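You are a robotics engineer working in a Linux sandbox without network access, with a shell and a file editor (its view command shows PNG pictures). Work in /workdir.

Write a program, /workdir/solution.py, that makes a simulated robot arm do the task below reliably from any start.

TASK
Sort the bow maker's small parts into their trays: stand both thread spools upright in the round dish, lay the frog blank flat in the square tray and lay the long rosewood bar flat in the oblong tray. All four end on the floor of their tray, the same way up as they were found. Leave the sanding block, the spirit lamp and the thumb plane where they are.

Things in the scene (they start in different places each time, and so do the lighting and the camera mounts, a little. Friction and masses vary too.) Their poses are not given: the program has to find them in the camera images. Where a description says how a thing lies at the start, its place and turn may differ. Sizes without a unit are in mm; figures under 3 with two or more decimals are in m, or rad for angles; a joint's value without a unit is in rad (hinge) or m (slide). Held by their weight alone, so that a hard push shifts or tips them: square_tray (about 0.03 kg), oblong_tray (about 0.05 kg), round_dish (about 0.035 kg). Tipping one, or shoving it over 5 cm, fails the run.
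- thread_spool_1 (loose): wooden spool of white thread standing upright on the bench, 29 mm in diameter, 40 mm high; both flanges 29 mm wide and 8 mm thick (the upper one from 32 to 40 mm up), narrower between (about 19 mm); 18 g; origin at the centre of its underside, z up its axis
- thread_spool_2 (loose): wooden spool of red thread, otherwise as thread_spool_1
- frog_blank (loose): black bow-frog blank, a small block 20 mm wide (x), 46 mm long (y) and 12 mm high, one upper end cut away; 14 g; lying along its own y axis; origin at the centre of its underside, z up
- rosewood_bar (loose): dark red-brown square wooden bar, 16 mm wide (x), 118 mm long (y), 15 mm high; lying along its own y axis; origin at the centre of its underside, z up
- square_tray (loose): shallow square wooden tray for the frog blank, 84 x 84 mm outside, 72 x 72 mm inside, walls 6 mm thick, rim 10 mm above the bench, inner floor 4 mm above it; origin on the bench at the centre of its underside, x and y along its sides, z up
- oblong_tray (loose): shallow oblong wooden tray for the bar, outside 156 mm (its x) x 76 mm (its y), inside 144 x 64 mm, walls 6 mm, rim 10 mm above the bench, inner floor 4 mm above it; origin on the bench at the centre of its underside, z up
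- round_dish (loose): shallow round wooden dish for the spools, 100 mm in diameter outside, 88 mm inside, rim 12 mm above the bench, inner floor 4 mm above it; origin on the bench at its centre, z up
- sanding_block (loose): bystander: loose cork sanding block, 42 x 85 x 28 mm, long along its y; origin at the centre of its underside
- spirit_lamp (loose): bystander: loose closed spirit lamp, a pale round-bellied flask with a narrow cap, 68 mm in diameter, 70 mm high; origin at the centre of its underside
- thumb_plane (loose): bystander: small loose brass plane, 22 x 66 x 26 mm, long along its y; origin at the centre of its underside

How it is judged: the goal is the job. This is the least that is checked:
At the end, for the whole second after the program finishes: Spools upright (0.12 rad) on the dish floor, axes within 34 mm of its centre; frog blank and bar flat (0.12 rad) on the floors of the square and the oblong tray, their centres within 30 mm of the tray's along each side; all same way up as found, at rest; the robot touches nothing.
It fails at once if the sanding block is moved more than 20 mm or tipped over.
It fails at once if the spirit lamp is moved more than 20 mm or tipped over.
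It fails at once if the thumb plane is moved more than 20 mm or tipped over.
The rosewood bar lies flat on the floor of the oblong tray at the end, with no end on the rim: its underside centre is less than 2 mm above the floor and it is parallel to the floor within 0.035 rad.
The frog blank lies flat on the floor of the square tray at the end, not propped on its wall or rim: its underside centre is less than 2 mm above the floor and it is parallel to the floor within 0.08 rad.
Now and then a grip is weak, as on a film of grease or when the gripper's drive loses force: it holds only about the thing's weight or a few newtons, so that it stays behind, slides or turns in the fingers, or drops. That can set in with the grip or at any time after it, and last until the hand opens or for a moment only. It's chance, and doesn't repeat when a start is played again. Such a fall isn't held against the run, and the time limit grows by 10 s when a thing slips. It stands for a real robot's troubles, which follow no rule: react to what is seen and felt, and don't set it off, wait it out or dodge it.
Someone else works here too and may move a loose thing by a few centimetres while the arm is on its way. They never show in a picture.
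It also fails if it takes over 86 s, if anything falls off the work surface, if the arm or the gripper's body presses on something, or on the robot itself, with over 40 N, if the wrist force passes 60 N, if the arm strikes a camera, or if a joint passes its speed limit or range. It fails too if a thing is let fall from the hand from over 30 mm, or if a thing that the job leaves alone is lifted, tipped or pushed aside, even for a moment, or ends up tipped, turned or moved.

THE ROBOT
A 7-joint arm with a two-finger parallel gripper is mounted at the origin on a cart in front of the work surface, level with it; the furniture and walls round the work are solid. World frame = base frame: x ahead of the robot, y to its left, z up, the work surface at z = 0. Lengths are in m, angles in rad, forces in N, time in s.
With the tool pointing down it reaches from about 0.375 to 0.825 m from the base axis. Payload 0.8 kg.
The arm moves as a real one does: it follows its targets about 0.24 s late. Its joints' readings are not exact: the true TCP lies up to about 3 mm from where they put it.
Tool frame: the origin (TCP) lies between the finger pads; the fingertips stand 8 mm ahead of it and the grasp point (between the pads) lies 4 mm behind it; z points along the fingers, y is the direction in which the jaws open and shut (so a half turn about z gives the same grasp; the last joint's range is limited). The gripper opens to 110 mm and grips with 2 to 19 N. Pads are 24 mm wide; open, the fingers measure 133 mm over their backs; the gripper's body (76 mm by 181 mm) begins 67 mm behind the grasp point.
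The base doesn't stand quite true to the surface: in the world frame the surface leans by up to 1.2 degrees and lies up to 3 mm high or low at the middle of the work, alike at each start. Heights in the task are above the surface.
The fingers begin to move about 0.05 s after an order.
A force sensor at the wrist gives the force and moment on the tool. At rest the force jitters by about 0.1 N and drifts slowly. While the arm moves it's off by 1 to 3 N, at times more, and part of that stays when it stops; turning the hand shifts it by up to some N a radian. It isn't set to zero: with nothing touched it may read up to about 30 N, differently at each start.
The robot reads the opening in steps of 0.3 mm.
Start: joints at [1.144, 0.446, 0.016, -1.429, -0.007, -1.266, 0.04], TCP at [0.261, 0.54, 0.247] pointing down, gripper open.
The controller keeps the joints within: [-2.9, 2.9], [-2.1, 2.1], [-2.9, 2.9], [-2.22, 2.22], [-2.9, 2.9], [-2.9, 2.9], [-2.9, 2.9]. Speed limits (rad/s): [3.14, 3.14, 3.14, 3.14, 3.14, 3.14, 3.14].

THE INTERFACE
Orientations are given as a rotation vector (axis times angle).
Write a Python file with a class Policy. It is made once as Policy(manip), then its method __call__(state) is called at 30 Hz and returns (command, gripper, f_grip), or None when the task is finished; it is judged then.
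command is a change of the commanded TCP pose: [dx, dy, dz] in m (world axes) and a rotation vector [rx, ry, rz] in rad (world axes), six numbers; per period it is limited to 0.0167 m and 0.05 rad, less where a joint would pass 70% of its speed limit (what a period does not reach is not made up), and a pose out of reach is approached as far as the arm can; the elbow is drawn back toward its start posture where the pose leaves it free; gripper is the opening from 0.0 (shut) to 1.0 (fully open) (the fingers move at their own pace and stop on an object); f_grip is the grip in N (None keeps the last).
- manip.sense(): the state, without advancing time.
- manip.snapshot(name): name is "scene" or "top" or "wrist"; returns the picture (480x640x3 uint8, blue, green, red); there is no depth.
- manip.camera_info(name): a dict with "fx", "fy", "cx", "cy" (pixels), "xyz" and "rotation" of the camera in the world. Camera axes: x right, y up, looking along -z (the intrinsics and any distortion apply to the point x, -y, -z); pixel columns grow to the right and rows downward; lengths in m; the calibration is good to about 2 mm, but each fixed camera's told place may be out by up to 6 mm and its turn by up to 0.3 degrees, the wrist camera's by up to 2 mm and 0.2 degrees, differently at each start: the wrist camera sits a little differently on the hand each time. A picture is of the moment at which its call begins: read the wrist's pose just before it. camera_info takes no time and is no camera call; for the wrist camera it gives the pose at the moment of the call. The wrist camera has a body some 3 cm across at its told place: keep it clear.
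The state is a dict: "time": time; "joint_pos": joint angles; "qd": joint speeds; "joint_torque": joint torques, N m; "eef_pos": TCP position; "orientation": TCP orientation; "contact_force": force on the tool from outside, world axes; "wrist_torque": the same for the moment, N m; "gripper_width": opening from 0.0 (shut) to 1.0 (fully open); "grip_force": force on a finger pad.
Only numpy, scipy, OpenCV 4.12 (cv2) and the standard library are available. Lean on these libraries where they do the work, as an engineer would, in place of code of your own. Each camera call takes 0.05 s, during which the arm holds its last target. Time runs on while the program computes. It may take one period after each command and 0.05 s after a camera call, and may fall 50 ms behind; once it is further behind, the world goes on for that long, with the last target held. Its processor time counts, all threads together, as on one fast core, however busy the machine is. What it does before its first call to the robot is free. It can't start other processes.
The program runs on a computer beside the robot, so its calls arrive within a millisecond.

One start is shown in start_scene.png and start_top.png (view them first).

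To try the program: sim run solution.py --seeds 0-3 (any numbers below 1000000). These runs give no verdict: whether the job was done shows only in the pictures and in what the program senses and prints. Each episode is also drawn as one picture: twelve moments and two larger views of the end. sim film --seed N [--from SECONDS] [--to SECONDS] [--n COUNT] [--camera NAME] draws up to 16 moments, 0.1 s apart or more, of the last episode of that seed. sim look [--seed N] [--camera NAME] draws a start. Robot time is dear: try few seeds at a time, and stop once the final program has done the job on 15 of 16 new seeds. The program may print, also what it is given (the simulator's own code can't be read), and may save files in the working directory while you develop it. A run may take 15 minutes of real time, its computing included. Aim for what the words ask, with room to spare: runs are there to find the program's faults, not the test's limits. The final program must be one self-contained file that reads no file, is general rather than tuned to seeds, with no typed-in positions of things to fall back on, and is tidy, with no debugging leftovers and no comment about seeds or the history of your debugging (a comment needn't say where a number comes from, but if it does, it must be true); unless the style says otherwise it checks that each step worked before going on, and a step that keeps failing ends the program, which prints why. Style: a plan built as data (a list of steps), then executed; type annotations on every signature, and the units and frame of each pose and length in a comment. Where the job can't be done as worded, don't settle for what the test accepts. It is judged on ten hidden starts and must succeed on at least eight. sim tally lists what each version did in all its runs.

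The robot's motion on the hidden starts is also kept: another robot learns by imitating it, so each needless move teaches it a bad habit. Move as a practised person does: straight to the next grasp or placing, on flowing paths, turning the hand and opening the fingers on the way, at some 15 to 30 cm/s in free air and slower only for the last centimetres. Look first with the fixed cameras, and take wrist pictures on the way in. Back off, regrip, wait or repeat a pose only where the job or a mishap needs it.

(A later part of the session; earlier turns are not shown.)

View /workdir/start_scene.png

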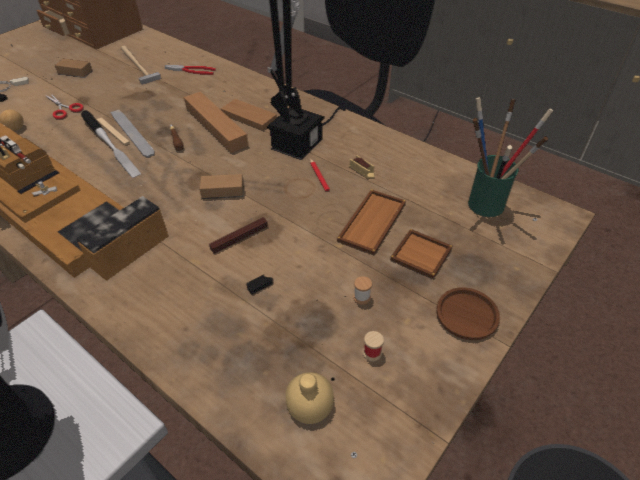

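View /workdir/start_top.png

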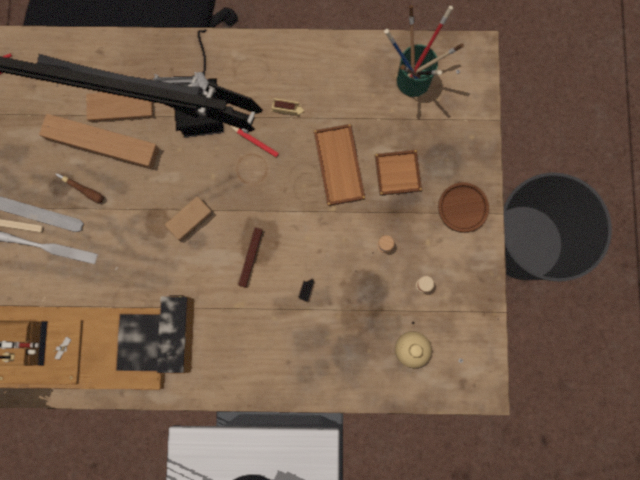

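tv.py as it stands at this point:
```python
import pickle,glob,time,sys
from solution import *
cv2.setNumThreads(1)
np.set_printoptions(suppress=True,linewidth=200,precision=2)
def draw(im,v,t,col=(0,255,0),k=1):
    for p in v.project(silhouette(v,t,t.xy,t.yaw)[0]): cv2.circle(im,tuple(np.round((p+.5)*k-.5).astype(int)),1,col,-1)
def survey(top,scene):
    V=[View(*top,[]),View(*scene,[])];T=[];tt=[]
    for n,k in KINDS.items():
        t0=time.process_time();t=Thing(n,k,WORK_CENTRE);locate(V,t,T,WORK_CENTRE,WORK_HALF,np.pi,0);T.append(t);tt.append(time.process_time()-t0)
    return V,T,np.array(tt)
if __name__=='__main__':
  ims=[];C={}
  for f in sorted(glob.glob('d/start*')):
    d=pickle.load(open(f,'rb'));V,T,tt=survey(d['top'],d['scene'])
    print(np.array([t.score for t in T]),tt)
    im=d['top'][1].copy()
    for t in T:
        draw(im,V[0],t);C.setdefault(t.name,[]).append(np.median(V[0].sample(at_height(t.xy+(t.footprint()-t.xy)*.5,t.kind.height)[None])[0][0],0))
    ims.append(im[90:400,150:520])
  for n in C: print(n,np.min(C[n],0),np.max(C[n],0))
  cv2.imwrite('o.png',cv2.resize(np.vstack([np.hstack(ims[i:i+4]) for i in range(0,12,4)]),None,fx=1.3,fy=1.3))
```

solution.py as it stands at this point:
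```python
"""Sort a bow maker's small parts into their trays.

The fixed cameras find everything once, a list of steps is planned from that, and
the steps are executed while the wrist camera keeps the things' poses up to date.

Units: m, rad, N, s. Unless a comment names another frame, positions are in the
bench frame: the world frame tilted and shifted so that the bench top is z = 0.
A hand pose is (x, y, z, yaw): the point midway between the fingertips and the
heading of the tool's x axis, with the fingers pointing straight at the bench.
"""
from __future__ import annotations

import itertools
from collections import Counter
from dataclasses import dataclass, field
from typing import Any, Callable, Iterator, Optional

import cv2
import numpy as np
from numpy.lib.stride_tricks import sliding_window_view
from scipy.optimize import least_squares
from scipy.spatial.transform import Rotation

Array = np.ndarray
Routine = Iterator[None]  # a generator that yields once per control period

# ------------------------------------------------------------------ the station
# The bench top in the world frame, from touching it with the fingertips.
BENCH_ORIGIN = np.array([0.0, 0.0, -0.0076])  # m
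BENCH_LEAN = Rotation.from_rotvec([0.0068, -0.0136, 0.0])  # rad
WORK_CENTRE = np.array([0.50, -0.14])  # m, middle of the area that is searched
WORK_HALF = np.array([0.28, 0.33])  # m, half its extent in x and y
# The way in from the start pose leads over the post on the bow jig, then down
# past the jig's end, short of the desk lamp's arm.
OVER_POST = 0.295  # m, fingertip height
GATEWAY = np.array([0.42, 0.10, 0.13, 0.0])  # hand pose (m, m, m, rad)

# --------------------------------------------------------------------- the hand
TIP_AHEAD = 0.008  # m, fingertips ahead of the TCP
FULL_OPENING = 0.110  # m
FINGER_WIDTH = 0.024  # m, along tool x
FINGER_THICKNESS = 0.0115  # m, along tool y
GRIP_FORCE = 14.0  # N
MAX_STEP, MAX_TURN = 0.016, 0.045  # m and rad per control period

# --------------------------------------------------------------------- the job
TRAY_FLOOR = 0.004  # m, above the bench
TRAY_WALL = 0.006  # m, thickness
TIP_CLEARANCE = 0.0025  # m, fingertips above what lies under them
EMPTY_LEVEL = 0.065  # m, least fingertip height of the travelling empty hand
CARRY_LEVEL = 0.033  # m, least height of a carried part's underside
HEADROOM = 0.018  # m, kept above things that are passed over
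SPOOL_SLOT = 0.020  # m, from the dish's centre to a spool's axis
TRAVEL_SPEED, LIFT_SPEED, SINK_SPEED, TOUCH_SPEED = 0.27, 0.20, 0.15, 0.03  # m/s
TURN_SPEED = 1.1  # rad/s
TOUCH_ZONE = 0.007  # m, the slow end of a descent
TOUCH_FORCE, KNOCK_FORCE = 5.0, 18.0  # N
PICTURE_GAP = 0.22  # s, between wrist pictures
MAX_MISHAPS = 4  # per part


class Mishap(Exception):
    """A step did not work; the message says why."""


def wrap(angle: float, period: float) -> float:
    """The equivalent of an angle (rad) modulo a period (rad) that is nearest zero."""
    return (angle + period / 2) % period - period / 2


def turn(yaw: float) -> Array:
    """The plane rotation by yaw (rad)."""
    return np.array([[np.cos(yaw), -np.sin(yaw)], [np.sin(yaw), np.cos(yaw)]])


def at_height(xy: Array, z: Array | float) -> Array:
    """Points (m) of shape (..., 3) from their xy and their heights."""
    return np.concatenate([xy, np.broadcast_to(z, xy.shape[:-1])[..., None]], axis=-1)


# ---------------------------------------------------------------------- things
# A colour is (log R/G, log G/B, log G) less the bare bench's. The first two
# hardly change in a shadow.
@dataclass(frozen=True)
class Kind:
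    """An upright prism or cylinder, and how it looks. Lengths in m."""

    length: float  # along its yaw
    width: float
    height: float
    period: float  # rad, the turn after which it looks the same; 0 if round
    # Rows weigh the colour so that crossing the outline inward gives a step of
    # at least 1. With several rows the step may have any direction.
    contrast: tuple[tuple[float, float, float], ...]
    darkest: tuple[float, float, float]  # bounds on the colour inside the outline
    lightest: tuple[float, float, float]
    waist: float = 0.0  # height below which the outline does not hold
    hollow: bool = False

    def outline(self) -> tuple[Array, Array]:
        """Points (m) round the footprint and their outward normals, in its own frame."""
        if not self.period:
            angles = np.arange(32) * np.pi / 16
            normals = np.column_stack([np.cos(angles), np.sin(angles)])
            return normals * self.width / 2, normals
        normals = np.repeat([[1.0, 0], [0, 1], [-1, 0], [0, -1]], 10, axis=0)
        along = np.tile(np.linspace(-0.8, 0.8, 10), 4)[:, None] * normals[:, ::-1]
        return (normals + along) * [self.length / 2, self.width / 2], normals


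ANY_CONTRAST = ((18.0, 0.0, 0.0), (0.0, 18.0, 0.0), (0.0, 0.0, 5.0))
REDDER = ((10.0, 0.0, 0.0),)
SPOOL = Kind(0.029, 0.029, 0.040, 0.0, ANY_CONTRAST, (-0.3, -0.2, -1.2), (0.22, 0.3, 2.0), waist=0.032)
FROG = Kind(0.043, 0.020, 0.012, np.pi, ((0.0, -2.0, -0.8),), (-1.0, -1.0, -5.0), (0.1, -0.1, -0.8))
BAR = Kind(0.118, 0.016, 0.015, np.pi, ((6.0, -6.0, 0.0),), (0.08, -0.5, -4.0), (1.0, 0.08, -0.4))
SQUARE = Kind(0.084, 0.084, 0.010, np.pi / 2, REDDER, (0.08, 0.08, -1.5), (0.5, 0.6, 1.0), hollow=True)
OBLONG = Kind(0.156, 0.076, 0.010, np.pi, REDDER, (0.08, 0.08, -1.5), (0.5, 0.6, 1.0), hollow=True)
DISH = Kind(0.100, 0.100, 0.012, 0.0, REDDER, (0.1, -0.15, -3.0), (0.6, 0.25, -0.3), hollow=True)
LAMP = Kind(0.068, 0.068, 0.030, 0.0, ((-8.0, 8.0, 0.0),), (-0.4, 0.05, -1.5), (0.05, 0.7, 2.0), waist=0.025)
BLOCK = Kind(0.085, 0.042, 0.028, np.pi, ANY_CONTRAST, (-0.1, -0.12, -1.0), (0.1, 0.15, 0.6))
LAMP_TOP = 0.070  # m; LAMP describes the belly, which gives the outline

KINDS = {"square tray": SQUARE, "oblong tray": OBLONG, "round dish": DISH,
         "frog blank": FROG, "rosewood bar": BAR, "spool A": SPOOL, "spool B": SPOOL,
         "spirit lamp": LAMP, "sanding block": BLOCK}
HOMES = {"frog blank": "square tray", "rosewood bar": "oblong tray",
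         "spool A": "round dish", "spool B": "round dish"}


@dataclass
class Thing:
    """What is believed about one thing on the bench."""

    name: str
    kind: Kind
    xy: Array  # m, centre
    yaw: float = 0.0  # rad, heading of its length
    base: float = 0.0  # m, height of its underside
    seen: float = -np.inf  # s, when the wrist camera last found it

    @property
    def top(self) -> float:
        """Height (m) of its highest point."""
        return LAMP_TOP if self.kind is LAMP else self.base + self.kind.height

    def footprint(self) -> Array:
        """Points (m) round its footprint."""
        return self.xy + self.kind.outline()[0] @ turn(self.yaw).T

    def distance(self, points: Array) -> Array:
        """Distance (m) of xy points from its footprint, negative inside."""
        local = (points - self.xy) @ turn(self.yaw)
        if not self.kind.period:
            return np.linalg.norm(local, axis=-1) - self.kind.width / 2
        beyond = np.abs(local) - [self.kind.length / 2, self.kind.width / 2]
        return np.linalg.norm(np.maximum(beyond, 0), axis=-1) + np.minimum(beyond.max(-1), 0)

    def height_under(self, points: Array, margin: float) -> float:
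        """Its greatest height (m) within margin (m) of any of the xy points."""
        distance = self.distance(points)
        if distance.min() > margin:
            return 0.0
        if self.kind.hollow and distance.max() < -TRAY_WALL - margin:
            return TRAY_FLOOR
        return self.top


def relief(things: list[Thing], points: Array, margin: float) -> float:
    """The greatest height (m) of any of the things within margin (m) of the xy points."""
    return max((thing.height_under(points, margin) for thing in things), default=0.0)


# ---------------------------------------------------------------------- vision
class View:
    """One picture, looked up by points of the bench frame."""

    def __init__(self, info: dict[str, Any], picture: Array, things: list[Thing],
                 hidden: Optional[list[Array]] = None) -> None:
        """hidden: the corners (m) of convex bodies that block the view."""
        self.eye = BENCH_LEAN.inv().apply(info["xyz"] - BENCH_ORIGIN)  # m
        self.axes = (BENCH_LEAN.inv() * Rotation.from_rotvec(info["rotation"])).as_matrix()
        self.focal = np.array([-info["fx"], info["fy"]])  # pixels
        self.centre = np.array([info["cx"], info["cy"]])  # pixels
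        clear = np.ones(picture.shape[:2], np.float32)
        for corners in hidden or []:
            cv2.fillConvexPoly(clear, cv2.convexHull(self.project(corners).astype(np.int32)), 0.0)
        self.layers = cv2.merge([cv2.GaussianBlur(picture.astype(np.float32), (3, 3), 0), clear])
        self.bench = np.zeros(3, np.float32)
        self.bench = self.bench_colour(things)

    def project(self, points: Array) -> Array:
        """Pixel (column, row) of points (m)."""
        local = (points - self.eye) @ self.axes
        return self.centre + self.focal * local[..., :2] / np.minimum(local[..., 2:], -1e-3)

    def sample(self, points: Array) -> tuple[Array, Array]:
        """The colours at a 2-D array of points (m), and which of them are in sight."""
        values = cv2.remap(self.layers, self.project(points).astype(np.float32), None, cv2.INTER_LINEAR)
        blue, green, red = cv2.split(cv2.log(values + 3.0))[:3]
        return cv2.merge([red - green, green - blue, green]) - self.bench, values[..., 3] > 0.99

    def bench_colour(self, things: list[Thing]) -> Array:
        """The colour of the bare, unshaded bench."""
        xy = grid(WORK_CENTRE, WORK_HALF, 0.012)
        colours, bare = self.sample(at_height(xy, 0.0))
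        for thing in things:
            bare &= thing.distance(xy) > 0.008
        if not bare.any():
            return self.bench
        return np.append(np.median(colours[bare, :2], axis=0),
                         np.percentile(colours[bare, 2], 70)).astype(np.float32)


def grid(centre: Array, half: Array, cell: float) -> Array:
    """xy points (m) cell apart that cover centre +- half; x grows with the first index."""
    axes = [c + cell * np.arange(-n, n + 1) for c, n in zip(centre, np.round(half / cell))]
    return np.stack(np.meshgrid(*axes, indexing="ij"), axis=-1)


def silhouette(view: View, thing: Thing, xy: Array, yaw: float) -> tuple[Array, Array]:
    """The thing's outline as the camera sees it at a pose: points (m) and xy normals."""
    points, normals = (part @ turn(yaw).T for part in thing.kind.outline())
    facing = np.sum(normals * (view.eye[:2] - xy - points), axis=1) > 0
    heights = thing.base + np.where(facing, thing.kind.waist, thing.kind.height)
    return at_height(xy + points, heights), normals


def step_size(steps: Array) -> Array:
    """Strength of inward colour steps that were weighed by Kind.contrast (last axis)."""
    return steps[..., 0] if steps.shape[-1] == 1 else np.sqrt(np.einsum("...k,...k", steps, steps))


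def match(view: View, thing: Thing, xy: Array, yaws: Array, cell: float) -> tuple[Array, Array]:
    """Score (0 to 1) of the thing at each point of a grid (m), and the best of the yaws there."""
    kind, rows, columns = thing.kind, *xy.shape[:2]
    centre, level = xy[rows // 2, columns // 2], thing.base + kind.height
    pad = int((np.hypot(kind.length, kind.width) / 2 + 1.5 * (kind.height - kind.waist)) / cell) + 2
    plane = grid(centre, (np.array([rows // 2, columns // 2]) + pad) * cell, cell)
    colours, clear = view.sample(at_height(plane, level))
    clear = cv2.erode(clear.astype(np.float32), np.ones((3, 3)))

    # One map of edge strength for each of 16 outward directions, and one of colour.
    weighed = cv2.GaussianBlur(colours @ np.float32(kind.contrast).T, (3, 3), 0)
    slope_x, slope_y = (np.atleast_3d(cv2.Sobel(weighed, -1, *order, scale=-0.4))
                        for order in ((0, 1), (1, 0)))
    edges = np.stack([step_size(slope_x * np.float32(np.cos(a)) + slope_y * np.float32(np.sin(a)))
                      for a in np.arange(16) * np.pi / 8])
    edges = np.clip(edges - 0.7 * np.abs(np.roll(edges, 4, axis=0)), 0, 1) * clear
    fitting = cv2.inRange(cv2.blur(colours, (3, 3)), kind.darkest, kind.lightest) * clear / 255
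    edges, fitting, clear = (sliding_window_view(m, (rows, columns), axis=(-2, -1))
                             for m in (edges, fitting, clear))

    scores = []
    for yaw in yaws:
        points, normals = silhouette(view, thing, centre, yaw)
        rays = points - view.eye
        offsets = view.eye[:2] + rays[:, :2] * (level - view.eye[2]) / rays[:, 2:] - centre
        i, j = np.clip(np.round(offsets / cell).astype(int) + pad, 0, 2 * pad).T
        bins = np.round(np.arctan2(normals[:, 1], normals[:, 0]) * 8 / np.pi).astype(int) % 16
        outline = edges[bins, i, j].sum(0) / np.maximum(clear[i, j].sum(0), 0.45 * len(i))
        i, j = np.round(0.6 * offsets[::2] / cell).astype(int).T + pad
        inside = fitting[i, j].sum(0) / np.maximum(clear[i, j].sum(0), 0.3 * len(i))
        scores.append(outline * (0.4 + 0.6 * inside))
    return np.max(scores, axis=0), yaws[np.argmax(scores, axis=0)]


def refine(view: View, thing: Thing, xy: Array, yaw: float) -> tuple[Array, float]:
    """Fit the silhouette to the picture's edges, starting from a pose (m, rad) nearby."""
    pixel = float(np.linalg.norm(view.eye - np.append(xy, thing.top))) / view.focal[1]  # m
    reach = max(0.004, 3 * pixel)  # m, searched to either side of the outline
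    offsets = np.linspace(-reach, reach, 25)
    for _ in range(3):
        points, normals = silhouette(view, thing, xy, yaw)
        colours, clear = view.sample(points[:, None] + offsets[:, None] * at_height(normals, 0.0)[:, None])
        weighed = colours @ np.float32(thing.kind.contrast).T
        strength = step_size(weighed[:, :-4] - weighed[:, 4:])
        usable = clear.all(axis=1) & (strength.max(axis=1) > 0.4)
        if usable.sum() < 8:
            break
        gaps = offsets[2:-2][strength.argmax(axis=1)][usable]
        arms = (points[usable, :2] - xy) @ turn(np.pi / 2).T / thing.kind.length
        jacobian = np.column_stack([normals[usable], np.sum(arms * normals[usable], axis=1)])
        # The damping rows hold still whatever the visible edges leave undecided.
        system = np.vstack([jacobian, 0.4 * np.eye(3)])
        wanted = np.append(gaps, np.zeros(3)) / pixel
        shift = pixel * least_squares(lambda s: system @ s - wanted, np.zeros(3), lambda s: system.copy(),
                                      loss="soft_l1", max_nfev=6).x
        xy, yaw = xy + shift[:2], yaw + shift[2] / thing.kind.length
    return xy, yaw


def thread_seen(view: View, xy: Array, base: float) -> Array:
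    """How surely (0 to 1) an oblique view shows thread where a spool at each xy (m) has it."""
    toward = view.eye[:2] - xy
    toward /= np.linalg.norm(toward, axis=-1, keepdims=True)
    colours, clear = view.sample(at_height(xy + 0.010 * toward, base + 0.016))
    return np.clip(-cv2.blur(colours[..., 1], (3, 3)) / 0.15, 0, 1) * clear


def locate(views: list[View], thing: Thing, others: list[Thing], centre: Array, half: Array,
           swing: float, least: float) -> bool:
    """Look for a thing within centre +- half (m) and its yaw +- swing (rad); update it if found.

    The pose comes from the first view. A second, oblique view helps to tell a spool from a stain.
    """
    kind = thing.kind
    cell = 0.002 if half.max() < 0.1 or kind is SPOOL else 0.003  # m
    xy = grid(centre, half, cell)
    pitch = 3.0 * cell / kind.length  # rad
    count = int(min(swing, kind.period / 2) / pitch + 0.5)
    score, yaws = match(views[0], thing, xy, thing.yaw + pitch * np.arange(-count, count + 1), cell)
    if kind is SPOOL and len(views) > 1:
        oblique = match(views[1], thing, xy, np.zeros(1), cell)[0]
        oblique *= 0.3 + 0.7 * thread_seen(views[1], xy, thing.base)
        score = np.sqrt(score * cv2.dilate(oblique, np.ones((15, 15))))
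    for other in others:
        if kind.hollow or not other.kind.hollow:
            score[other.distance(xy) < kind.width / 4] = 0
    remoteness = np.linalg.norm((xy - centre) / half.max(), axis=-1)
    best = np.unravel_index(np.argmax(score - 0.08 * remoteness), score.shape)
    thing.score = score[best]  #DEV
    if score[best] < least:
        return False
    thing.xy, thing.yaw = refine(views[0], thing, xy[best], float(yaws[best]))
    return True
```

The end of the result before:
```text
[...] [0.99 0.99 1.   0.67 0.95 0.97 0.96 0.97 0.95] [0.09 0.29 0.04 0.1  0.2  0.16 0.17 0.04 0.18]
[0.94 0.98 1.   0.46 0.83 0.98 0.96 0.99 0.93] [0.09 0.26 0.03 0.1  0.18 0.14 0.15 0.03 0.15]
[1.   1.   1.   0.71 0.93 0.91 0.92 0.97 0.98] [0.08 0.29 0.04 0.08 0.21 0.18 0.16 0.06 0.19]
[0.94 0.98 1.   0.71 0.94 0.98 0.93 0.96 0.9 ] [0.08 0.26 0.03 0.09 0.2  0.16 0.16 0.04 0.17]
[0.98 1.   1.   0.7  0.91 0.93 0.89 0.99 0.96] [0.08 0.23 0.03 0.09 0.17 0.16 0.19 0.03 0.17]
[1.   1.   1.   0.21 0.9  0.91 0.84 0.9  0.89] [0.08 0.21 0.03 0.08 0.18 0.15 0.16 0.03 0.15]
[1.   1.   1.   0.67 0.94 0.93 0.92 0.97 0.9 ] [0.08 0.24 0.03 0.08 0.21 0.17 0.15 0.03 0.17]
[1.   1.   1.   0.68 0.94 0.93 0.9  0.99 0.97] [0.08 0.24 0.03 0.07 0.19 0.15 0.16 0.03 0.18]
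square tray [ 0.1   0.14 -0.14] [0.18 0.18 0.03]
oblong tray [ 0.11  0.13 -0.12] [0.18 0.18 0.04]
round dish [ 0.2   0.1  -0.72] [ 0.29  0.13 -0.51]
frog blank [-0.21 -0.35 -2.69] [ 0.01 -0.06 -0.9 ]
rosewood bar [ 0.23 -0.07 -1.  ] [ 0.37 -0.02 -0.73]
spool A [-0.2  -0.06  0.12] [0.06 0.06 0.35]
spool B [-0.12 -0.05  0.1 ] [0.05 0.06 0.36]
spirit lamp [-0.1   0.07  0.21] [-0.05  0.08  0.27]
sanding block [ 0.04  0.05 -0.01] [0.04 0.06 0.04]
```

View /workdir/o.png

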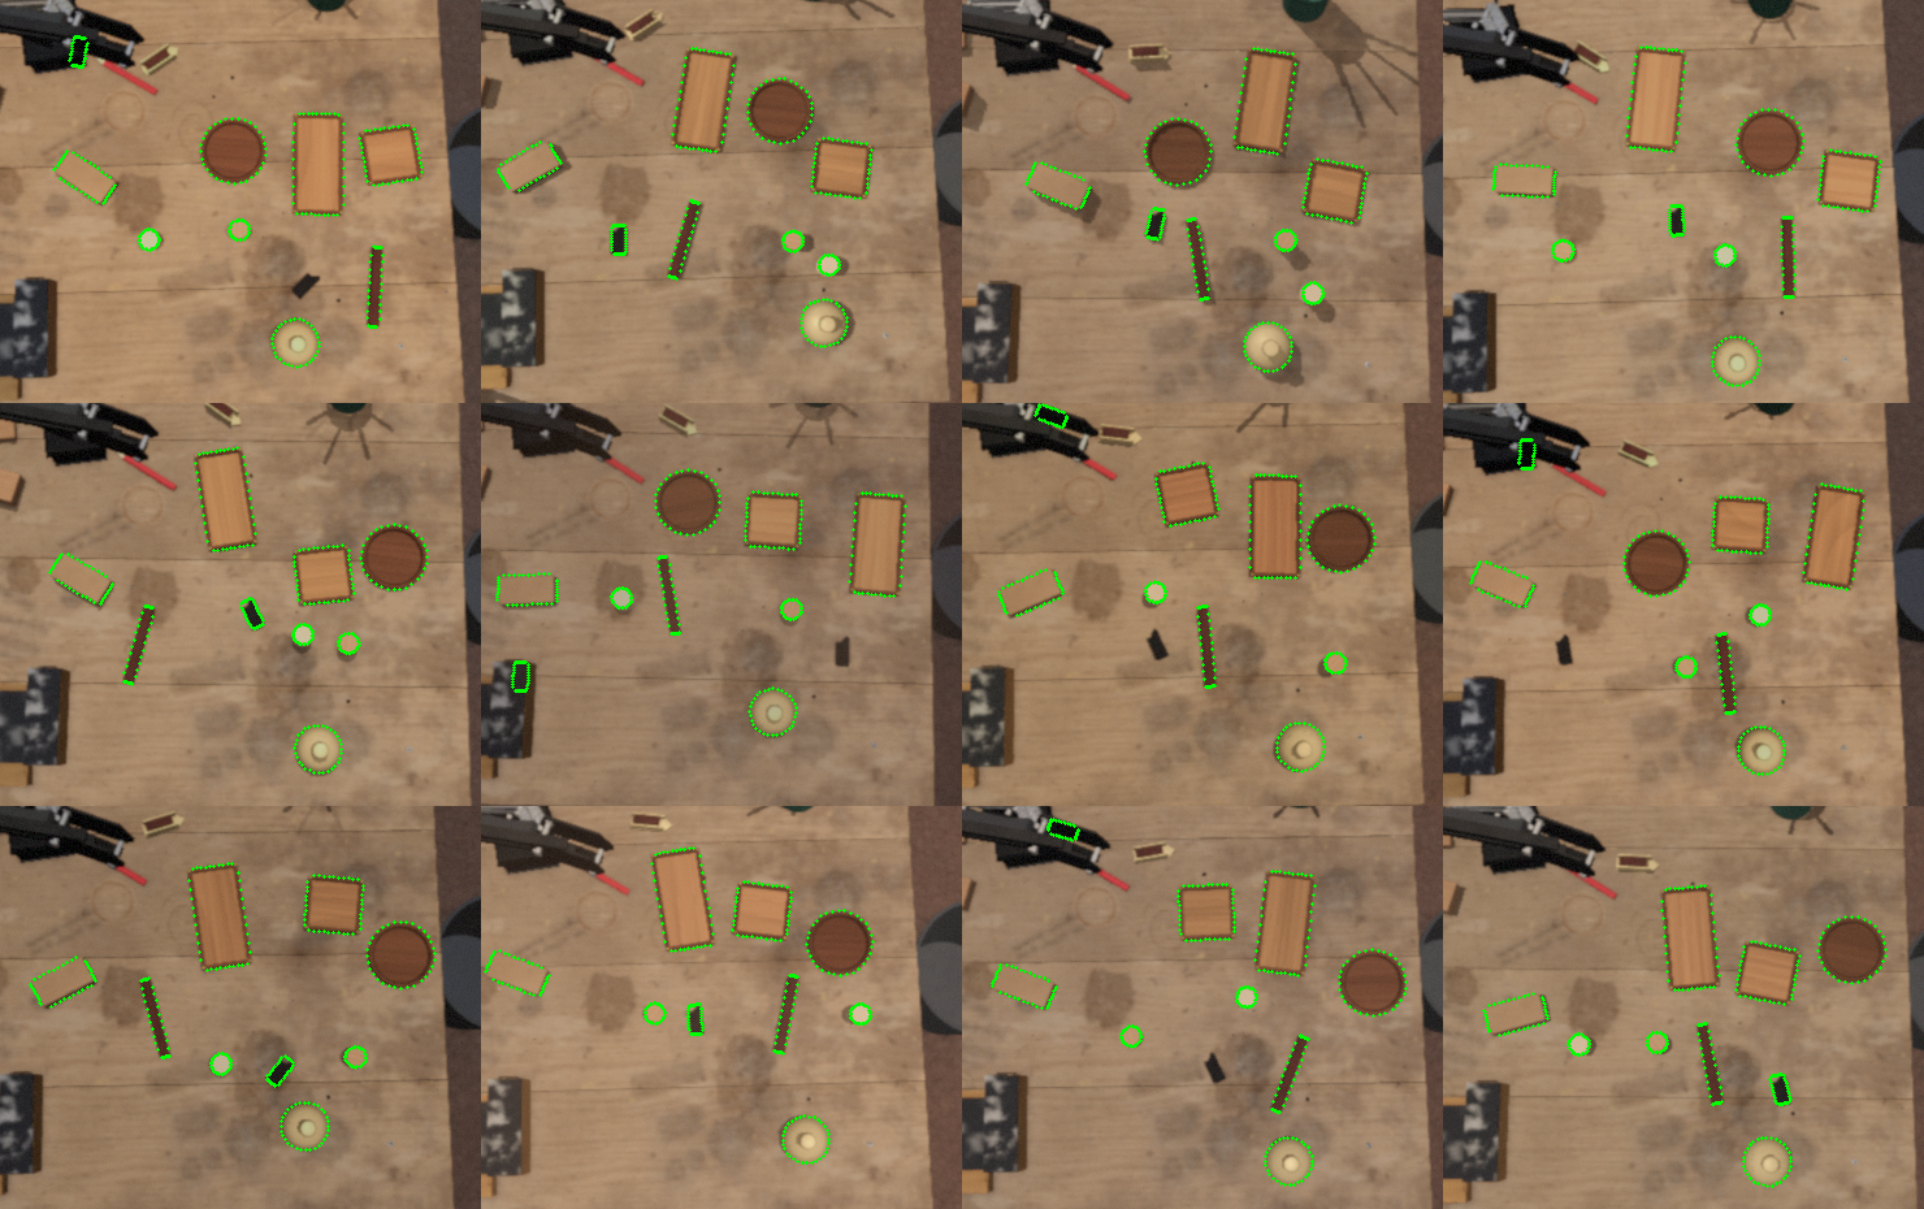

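```bash
cd /workdir; python3 - <<'E'
s=open('solution.py').read()
s=s[:s.index('def thread_seen')]
s=s.replace("((0.0, -2.0, -0.8),), (-1.0, -1.0, -5.0), (0.1, -0.1, -0.8))","((0.0, -2.0, -1.2),), (-1.0, -1.0, -5.0), (0.1, 0.03, -0.6))")
s=s.replace("(0.08, 0.08, -1.5), (0.5, 0.6, 1.0)","(0.04, 0.07, -1.5), (0.5, 0.6, 1.0)")
s=s.replace("(-0.4, 0.05, -1.5), (0.05, 0.7, 2.0)","(-0.4, 0.02, -1.5), (0.05, 0.7, 2.0)")
s+='''def search(view: View, thing: Thing, others: list[Thing], centre: Array, half: Array,
           yaw: float, swing: float, count: int = 1) -> list[Sighting]:
    """The best few poses of a thing within centre +- half (m) and yaw +- swing (rad)."""
    kind = thing.kind
    cell = max(0.002, kind.width / (16 if half.max() > 0.1 else 28))  # m
    xy = grid(centre, half, cell)
    pitch = 3.0 * cell / kind.length  # rad
    steps = int(min(swing, kind.period / 2) / pitch + 0.5)
    score, yaws = match(view, thing, xy, yaw + pitch * np.arange(-steps, steps + 1), cell)
    for other in others:
        if kind.hollow == other.kind.hollow:
            score[other.distance(xy) < kind.width / 4] = 0
    rank = score - 0.08 * np.linalg.norm((xy - centre) / half.max(), axis=-1)
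    sightings = []
    for _ in range(count):
        best = np.unravel_index(np.argmax(rank), rank.shape)
        sightings.append(Sighting(float(score[best]), xy[best], float(yaws[best])))
        rank[np.linalg.norm(xy - xy[best], axis=-1) < kind.length / 2] = -np.inf
    return sightings


def shows_thread(view: View, xy: Array, base: float) -> bool:
    """Whether an oblique view shows thread where a spool at xy, base high (m), has it."""
    toward = (view.eye[:2] - xy) / np.linalg.norm(view.eye[:2] - xy)
    front = xy + 0.010 * np.array([turn(angle) @ toward for angle in (-0.5, 0.0, 0.5)])
    colours = view.sample(np.stack([at_height(front, base + z) for z in (0.013, 0.016, 0.019)]))[0]
    return bool(np.median(colours[..., 1]) < -0.1)


def find_in_both(top: View, scene: View, thing: Thing, others: list[Thing]) -> bool:
    """Search the work area for a pose that both fixed cameras agree on; update the thing."""
    candidates = []
    for first in search(top, thing, others, WORK_CENTRE, WORK_HALF, 0.0, np.pi, count=6):
        second = search(scene, thing, [], first.xy, np.full(2, 0.018), first.yaw, 0.15)[0]
        score = np.sqrt(first.score * second.score)
        if thing.kind is SPOOL and not shows_thread(scene, second.xy, thing.base):
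            score *= 0.6
        candidates.append(first._replace(score=score))
    candidates.sort(key=lambda sighting: -sighting.score)
    best = candidates[0]
    thing.score = best.score; thing.second = candidates[1].score  #DEV
    if best.score < 0.4:
        return False
    thing.xy, thing.yaw = refine(top, thing, best.xy, best.yaw)
    return True


def find_nearby(view: View, thing: Thing, others: list[Thing], reach: float, swing: float) -> bool:
    """Look for a thing within reach (m) and swing (rad) of its believed pose; update it."""
    best = search(view, thing, others, thing.xy, np.full(2, reach), thing.yaw, swing)[0]
    thing.score = best.score  #DEV
    if best.score < 0.6:
        return False
    thing.xy, thing.yaw = refine(view, thing, best.xy, best.yaw)
    return True


def box(pose: Array, low: tuple[float, ...], high: tuple[float, ...]) -> Array:
    """Corners (m) of a box given relative to a hand pose: x along the yaw, y across, z up."""
    corners = np.array(list(itertools.product(*zip(low, high))))
    return at_height(pose[:2] + corners[:, :2] @ turn(pose[3]).T, pose[2] + corners[:, 2])


def finger_bodies(pose: Array, opening: float) -> list[Array]:
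    """Boxes (m) round the fingers and their carriage at a hand pose and an opening (m)."""
    inner, outer = opening / 2 - 0.003, opening / 2 + FINGER_THICKNESS + 0.002
    return [box(pose, (-0.014, side * inner, 0.0), (0.013, side * outer, 0.085)) for side in (-1, 1)] + [
        box(pose, (-0.02, -0.1, 0.078), (0.02, 0.1, 0.09))]
'''
s=s.replace("class View:",'''class Sighting(NamedTuple):
    """A pose that fits a picture."""

    score: float  # 0 to 1
    xy: Array  # m
    yaw: float  # rad


class View:''').replace("Iterator, Optional","Iterator, NamedTuple, Optional")
open('solution.py','w').write(s)
s=open('tv.py').read()
s=s.replace("locate(V,t,T,WORK_CENTRE,WORK_HALF,np.pi,0)","find_in_both(*V,t,T)").replace("T]),tt)","T]),np.array([t.second for t in T]),tt.sum())")
open('tv.py','w').write(s)
E
OMP_NUM_THREADS=1 python3 tv.py
cat > tw.py <<'E'
from tv import *
def handpose(st):
    r=BENCH_LEAN.inv()*Rotation.from_rotvec(st['orientation']);M=r.as_matrix()
    return np.r_[BENCH_LEAN.inv().apply(st['eef_pos']-BENCH_ORIGIN)+TIP_AHEAD*M[:,2],np.arctan2(M[1,0],M[0,0])]
ims=[]
for f in sorted(glob.glob('d/fly*')):
    log,pics=pickle.load(open(f,'rb'))
    V,T,_=survey(pics[0][2:],pics[1][2:])
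    for k,(c,st,ci,im) in enumerate(pics[2:14]):
        t0=time.process_time()
        H=finger_bodies(handpose(st),st['gripper_width']*.11)
        v=View(ci,im,T,H);im=im.copy();out=[];t1=time.process_time()-t0
        for h in H: cv2.polylines(im,[cv2.convexHull(v.project(h).astype(np.int32))],True,(255,0,0))
        for t in T:
            vis=v.sample(silhouette(v,t,t.xy,t.yaw)[0][None])[1].mean()
            if vis<.3: continue
            o=t.xy.copy();t0=time.process_time()
            ok=find_nearby(v,t,[u for u in T if u is not t],.046,.3)
            out.append('%s v%.1f s%.2f d%s %dms'%(t.name[:3]+t.name[-1],vis,t.score,((t.xy-o)*1000).round(1),1000*(time.process_time()-t0)))
            draw(im,v,t,(0,255,0) if ok else (0,0,255))
        print(k,int(t1*1000),' | '.join(out))
        if k in(2,4,6,8): ims.append(im)
cv2.imwrite('w.png',np.vstack([np.hstack(ims[i:i+3]) for i in range(0,12,3)]))
E
OMP_NUM_THREADS=1 python3 tw.py
```

View /workdir/w.png

```text
[0.99 0.98 0.97 0.71 0.91 0.99 0.89 0.93 0.95] [0.63 0.22 0.14 0.59 0.46 0.89 0.49 0.3  0.57] 2.2544628980000003
[0.99 0.98 0.98 0.77 0.92 0.99 0.96 0.94 0.95] [0.82 0.28 0.17 0.49 0.38 0.96 0.44 0.19 0.59] 1.9419583870000006
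[1.   0.98 0.96 0.74 0.89 0.98 0.95 0.93 0.95] [0.75 0.29 0.16 0.62 0.44 0.95 0.54 0.21 0.68] 1.7035858509999997
[0.98 0.97 0.99 0.73 0.88 0.99 0.91 0.96 0.97] [0.58 0.24 0.14 0.47 0.37 0.91 0.51 0.27 0.58] 1.9042947990000023
[1.   0.99 1.   0.8  0.91 0.99 0.97 0.96 0.94] [0.83 0.43 0.15 0.58 0.5  0.97 0.51 0.22 0.61] 1.7543691049999968
[0.97 0.98 0.95 0.7  0.74 0.98 0.95 0.94 0.97] [0.74 0.28 0.13 0.32 0.39 0.95 0.51 0.17 0.67] 2.746587732
[0.95 0.99 0.98 0.76 0.89 0.95 0.9  0.95 0.98] [0.61 0.26 0.15 0.53 0.37 0.9  0.69 0.18 0.56] 2.250343148999997
[0.96 0.98 0.96 0.75 0.92 0.98 0.95 0.95 0.9 ] [0.82 0.28 0.14 0.63 0.46 0.95 0.53 0.21 0.61] 1.6371485619999966
[0.99 0.96 1.   0.74 0.75 0.96 0.93 0.94 0.97] [0.79 0.32 0.13 0.48 0.37 0.93 0.46 0.17 0.59] 1.7259987140000028
[0.98 0.96 0.99 0.65 0.83 0.91 0.51 0.92 0.91] [0.62 0.23 0.12 0.34 0.34 0.51 0.45 0.17 0.61] 1.6607278769999958
[0.99 0.98 0.98 0.75 0.97 0.91 0.9  0.96 0.94] [0.75 0.26 0.15 0.52 0.34 0.9  0.46 0.2  0.6 ] 1.8891830629999973
[0.97 0.95 0.97 0.69 0.83 0.92 0.89 0.92 0.96] [0.59 0.22 0.13 0.38 0.35 0.89 0.45 0.16 0.71] 2.778081247000003
square tray [ 0.1   0.14 -0.14] [0.18 0.18 0.03]
oblong tray [ 0.11  0.13 -0.12] [0.18 0.18 0.04]
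round dish [ 0.2   0.1  -0.72] [ 0.29  0.13 -0.51]
frog blank [-0.09 -0.2  -1.47] [ 0.02 -0.05 -0.9 ]
rosewood bar [ 0.23 -0.07 -1.  ] [ 0.37 -0.02 -0.73]
spool A [-0.2  -0.06  0.1 ] [0.06 0.06 0.35]
spool B [-0.16 -0.06  0.1 ] [0.05 0.05 0.36]
spirit lamp [-0.09  0.07  0.19] [-0.05  0.08  0.27]
sanding block [ 0.04  0.05 -0.01] [0.04 0.06 0.05]
0 6 frok v1.0 s0.80 d[-10.5  -3.1] 17ms | rosr v0.8 s1.00 d[-9.7 -2.9] 23ms | sank v0.3 s1.00 d[-8.  -5.5] 22ms
1 8 frok v1.0 s0.81 d[-0.1  0.5] 10ms | rosr v0.7 s1.00 d[0.  0.5] 17ms | sank v0.3 s0.76 d[-4.5  0.5] 19ms
2 6 frok v1.0 s0.86 d[-0.1 -0.3] 14ms | rosr v0.7 s0.99 d[-0.5 -0.3] 16ms | spoA v1.0 s0.94 d[  7.6 -15.5] 10ms
3 6 frok v1.0 s0.88 d[0.  0.6] 10ms | rosr v1.0 s0.97 d[1.  0.5] 15ms | spoA v1.0 s0.96 d[0.5 2.9] 10ms | spoB v0.5 s0.90 d[-9.9 -4.3] 10ms
4 6 squy v0.5 s1.00 d[-9.5 -0.3] 9ms | rosr v0.9 s0.98 d[-0.1  2. ] 14ms | spoA v1.0 s0.98 d[0.5 1.6] 10ms | spoB v1.0 s0.89 d[0.3 3.7] 10ms | spip v0.4 s0.68 d[ 1.6 -3.2] 9ms
5 6 squy v0.6 s0.99 d[0.2 0.9] 10ms | spoA v1.0 s1.00 d[-0.3  1. ] 10ms | spoB v1.0 s0.94 d[0.1 1. ] 11ms | spip v0.4 s0.76 d[0.4 1.4] 9ms
6 6 squy v0.8 s1.00 d[-0.2 -0.4] 9ms | rouh v0.9 s1.00 d[-9.8 -0.3] 7ms
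7 6 squy v0.7 s1.00 d[-0.5  0.1] 9ms | rouh v1.0 s1.00 d[-0.4 -0.1] 7ms
8 6 squy v0.6 s0.90 d[0.1 0.4] 9ms | obly v0.7 s1.00 d[-9.1 -0.5] 14ms | rouh v1.0 s1.00 d[0.4 0.6] 7ms
9 6 squy v0.5 s1.00 d[-0.4 -0.1] 10ms | obly v0.8 s1.00 d[-0.1 -0.5] 13ms | rouh v1.0 s1.00 d[-0.2 -0.4] 7ms
10 7 squy v0.3 s0.48 d[0. 0.] 4ms | obly v0.7 s1.00 d[-0.1  0.6] 13ms | rouh v0.8 s1.00 d[-0.6 -2. ] 7ms
11 6 obly v0.7 s1.00 d[-0.  -0.3] 12ms | rouh v0.7 s0.99 d[ 0.2 -0.7] 7ms
0 6 frok v1.0 s0.76 d[ 0.3 -7.2] 11ms | rosr v0.7 s0.32 d[0. 0.] 9ms | spoB v1.0 s0.89 d[ 0.7 -6.5] 10ms | sank v1.0 s0.96 d[-0.1 -6.7] 17ms
1 6 frok v1.0 s0.76 d[0.1 0.2] 10ms | rosr v0.8 s0.78 d[ 1.6 -8.2] 14ms | spoB v1.0 s0.90 d[-0.1  0.8] 10ms | sank v1.0 s0.99 d[ 0.5 -0.2] 16ms
2 6 frok v0.9 s0.77 d[-1.   0.2] 10ms | rosr v0.9 s0.88 d[-1.2  1.3] 15ms | spoB v1.0 s1.00 d[-0.7  0.3] 9ms | sank v0.3 s0.55 d[0. 0.] 11ms
3 7 obly v0.3 s0.39 d[0. 0.] 7ms | frok v0.8 s0.79 d[-0.1 -0. ] 11ms | rosr v1.0 s0.95 d[0.2 0.5] 15ms | spoB v1.0 s0.95 d[ 0.3 -0.4] 10ms
4 6 obly v0.4 s0.73 d[ 1.4 -4.6] 13ms | frok v0.8 s0.99 d[-0.2  2.3] 10ms | rosr v1.0 s0.99 d[-0.2  1.6] 19ms | spoA v0.5 s0.95 d[ 7.  -1.1] 13ms
5 8 obly v0.4 s0.83 d[0.1 0.1] 14ms | frok v0.4 s0.89 d[-0.8  0.9] 10ms | rosr v1.0 s0.98 d[0.  0.3] 16ms | spoA v0.9 s0.97 d[-8.1 -4.4] 13ms
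6 6 squy v0.3 s0.75 d[ 0.2 -3.3] 10ms | obly v0.9 s1.00 d[-1.1 -0.8] 15ms | rouh v1.0 s0.96 d[ 0.6 -5.6] 13ms | rosr v0.3 s0.67 d[-2.4 -1.6] 21ms
7 9 squy v0.4 s0.81 d[-0.3 -0.3] 18ms | obly v0.8 s1.00 d[ 0.1 -0.4] 20ms | rouh v0.9 s0.93 d[-0.8 -0.7] 11ms
8 8 squy v1.0 s1.00 d[ 0.1 -1.9] 11ms | obly v0.9 s1.00 d[ 0.5 -0.1] 15ms | rouh v0.5 s0.97 d[-0.5 -2.2] 11ms | spoB v0.3 s0.59 d[0. 0.] 6ms
9 8 squy v1.0 s1.00 d[ 0.1 -0.1] 13ms | obly v0.8 s1.00 d[-0.2 -0.2] 18ms | rouh v0.6 s0.97 d[ 1. -1.] 9ms | spoB v0.3 s0.55 d[0. 0.] 4ms
10 7 squy v1.0 s1.00 d[0.2 0.1] 9ms | obly v0.6 s1.00 d[ 0.6 -1.2] 13ms | sank v0.4 s0.67 d[0.5 4.1] 18ms
11 6 squy v1.0 s1.00 d[0.  0.1] 9ms | obly v0.6 s1.00 d[ 0.5 -0.2] 13ms | sank v0.4 s0.99 d[-0.  -0.4] 24ms
0 6 spoA v1.0 s0.91 d[-7.7 -2.8] 10ms | spoB v1.0 s0.94 d[-9.3 -1.6] 10ms | sank v1.0 s0.99 d[-9.  -4.2] 17ms
1 6 rosr v0.3 s0.22 d[0. 0.] 9ms | spoA v1.0 s0.98 d[0.3 0.9] 10ms | spoB v1.0 s0.97 d[0.  0.2] 10ms | sank v1.0 s1.00 d[-0.2  0.1] 16ms
2 7 frok v1.0 s0.83 d[-6.8 -1.4] 10ms | rosr v0.7 s0.98 d[-8.4 -0.7] 16ms | spoA v1.0 s0.97 d[-0.3  1.7] 13ms | spoB v1.0 s0.91 d[-1.   1.3] 10ms
3 7 squy v0.3 s0.71 d[-6.8  0. ] 10ms | frok v1.0 s0.81 d[-0.   0.1] 10ms | rosr v1.0 s0.97 d[0.9 0.4] 16ms | spoA v1.0 s0.91 d[ 0.3 -0.4] 10ms | spoB v0.8 s0.91 d[-0.1  1.5] 10ms
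4 9 squy v0.5 s1.00 d[-0.8  1.8] 12ms | obly v0.3 s0.51 d[0. 0.] 8ms | frok v1.0 s0.86 d[-0.7  1. ] 13ms | rosr v1.0 s0.97 d[-0.6  1.7] 17ms | spoA v0.4 s0.94 d[  3.5 -11.1] 10ms
5 6 squy v0.5 s1.00 d[-0.1  0.4] 10ms | frok v0.7 s0.94 d[-0.2  1. ] 11ms | rosr v1.0 s0.97 d[-0.   0.4] 15ms
6 7 squy v0.9 s0.98 d[-0.7 -1.2] 11ms | obly v0.5 s1.00 d[-8.5  2.3] 13ms | rouh v1.0 s0.99 d[-7.   1.8] 8ms | rosr v0.4 s0.78 d[-2.3 -1.3] 18ms
7 6 squy v0.8 s1.00 d[-0.  -0.5] 10ms | obly v0.5 s1.00 d[-0.  -0.1] 12ms | rouh v0.9 s1.00 d[-0.7 -0.9] 8ms
8 7 squy v0.8 s1.00 d[ 0.6 -0.6] 11ms | obly v0.9 s1.00 d[-0.1 -1.8] 15ms | rouh v0.6 s0.98 d[ 0.3 -2.9] 8ms
9 6 squy v0.8 s1.00 d[-0.1 -0.1] 10ms | obly v0.8 s1.00 d[-0.3 -0.2] 13ms | rouh v0.4 s0.97 d[ 0.1 -0.3] 8ms
10 7 squy v0.6 s1.00 d[0.3 0.1] 10ms | obly v1.0 s1.00 d[0.8 0.3] 16ms
11 7 squy v0.6 s0.99 d[ 0.3 -0.7] 9ms | obly v0.9 s1.00 d[-0.2 -0.1] 13ms | sank v0.3 s0.74 d[-8.   0.2] 19ms
```

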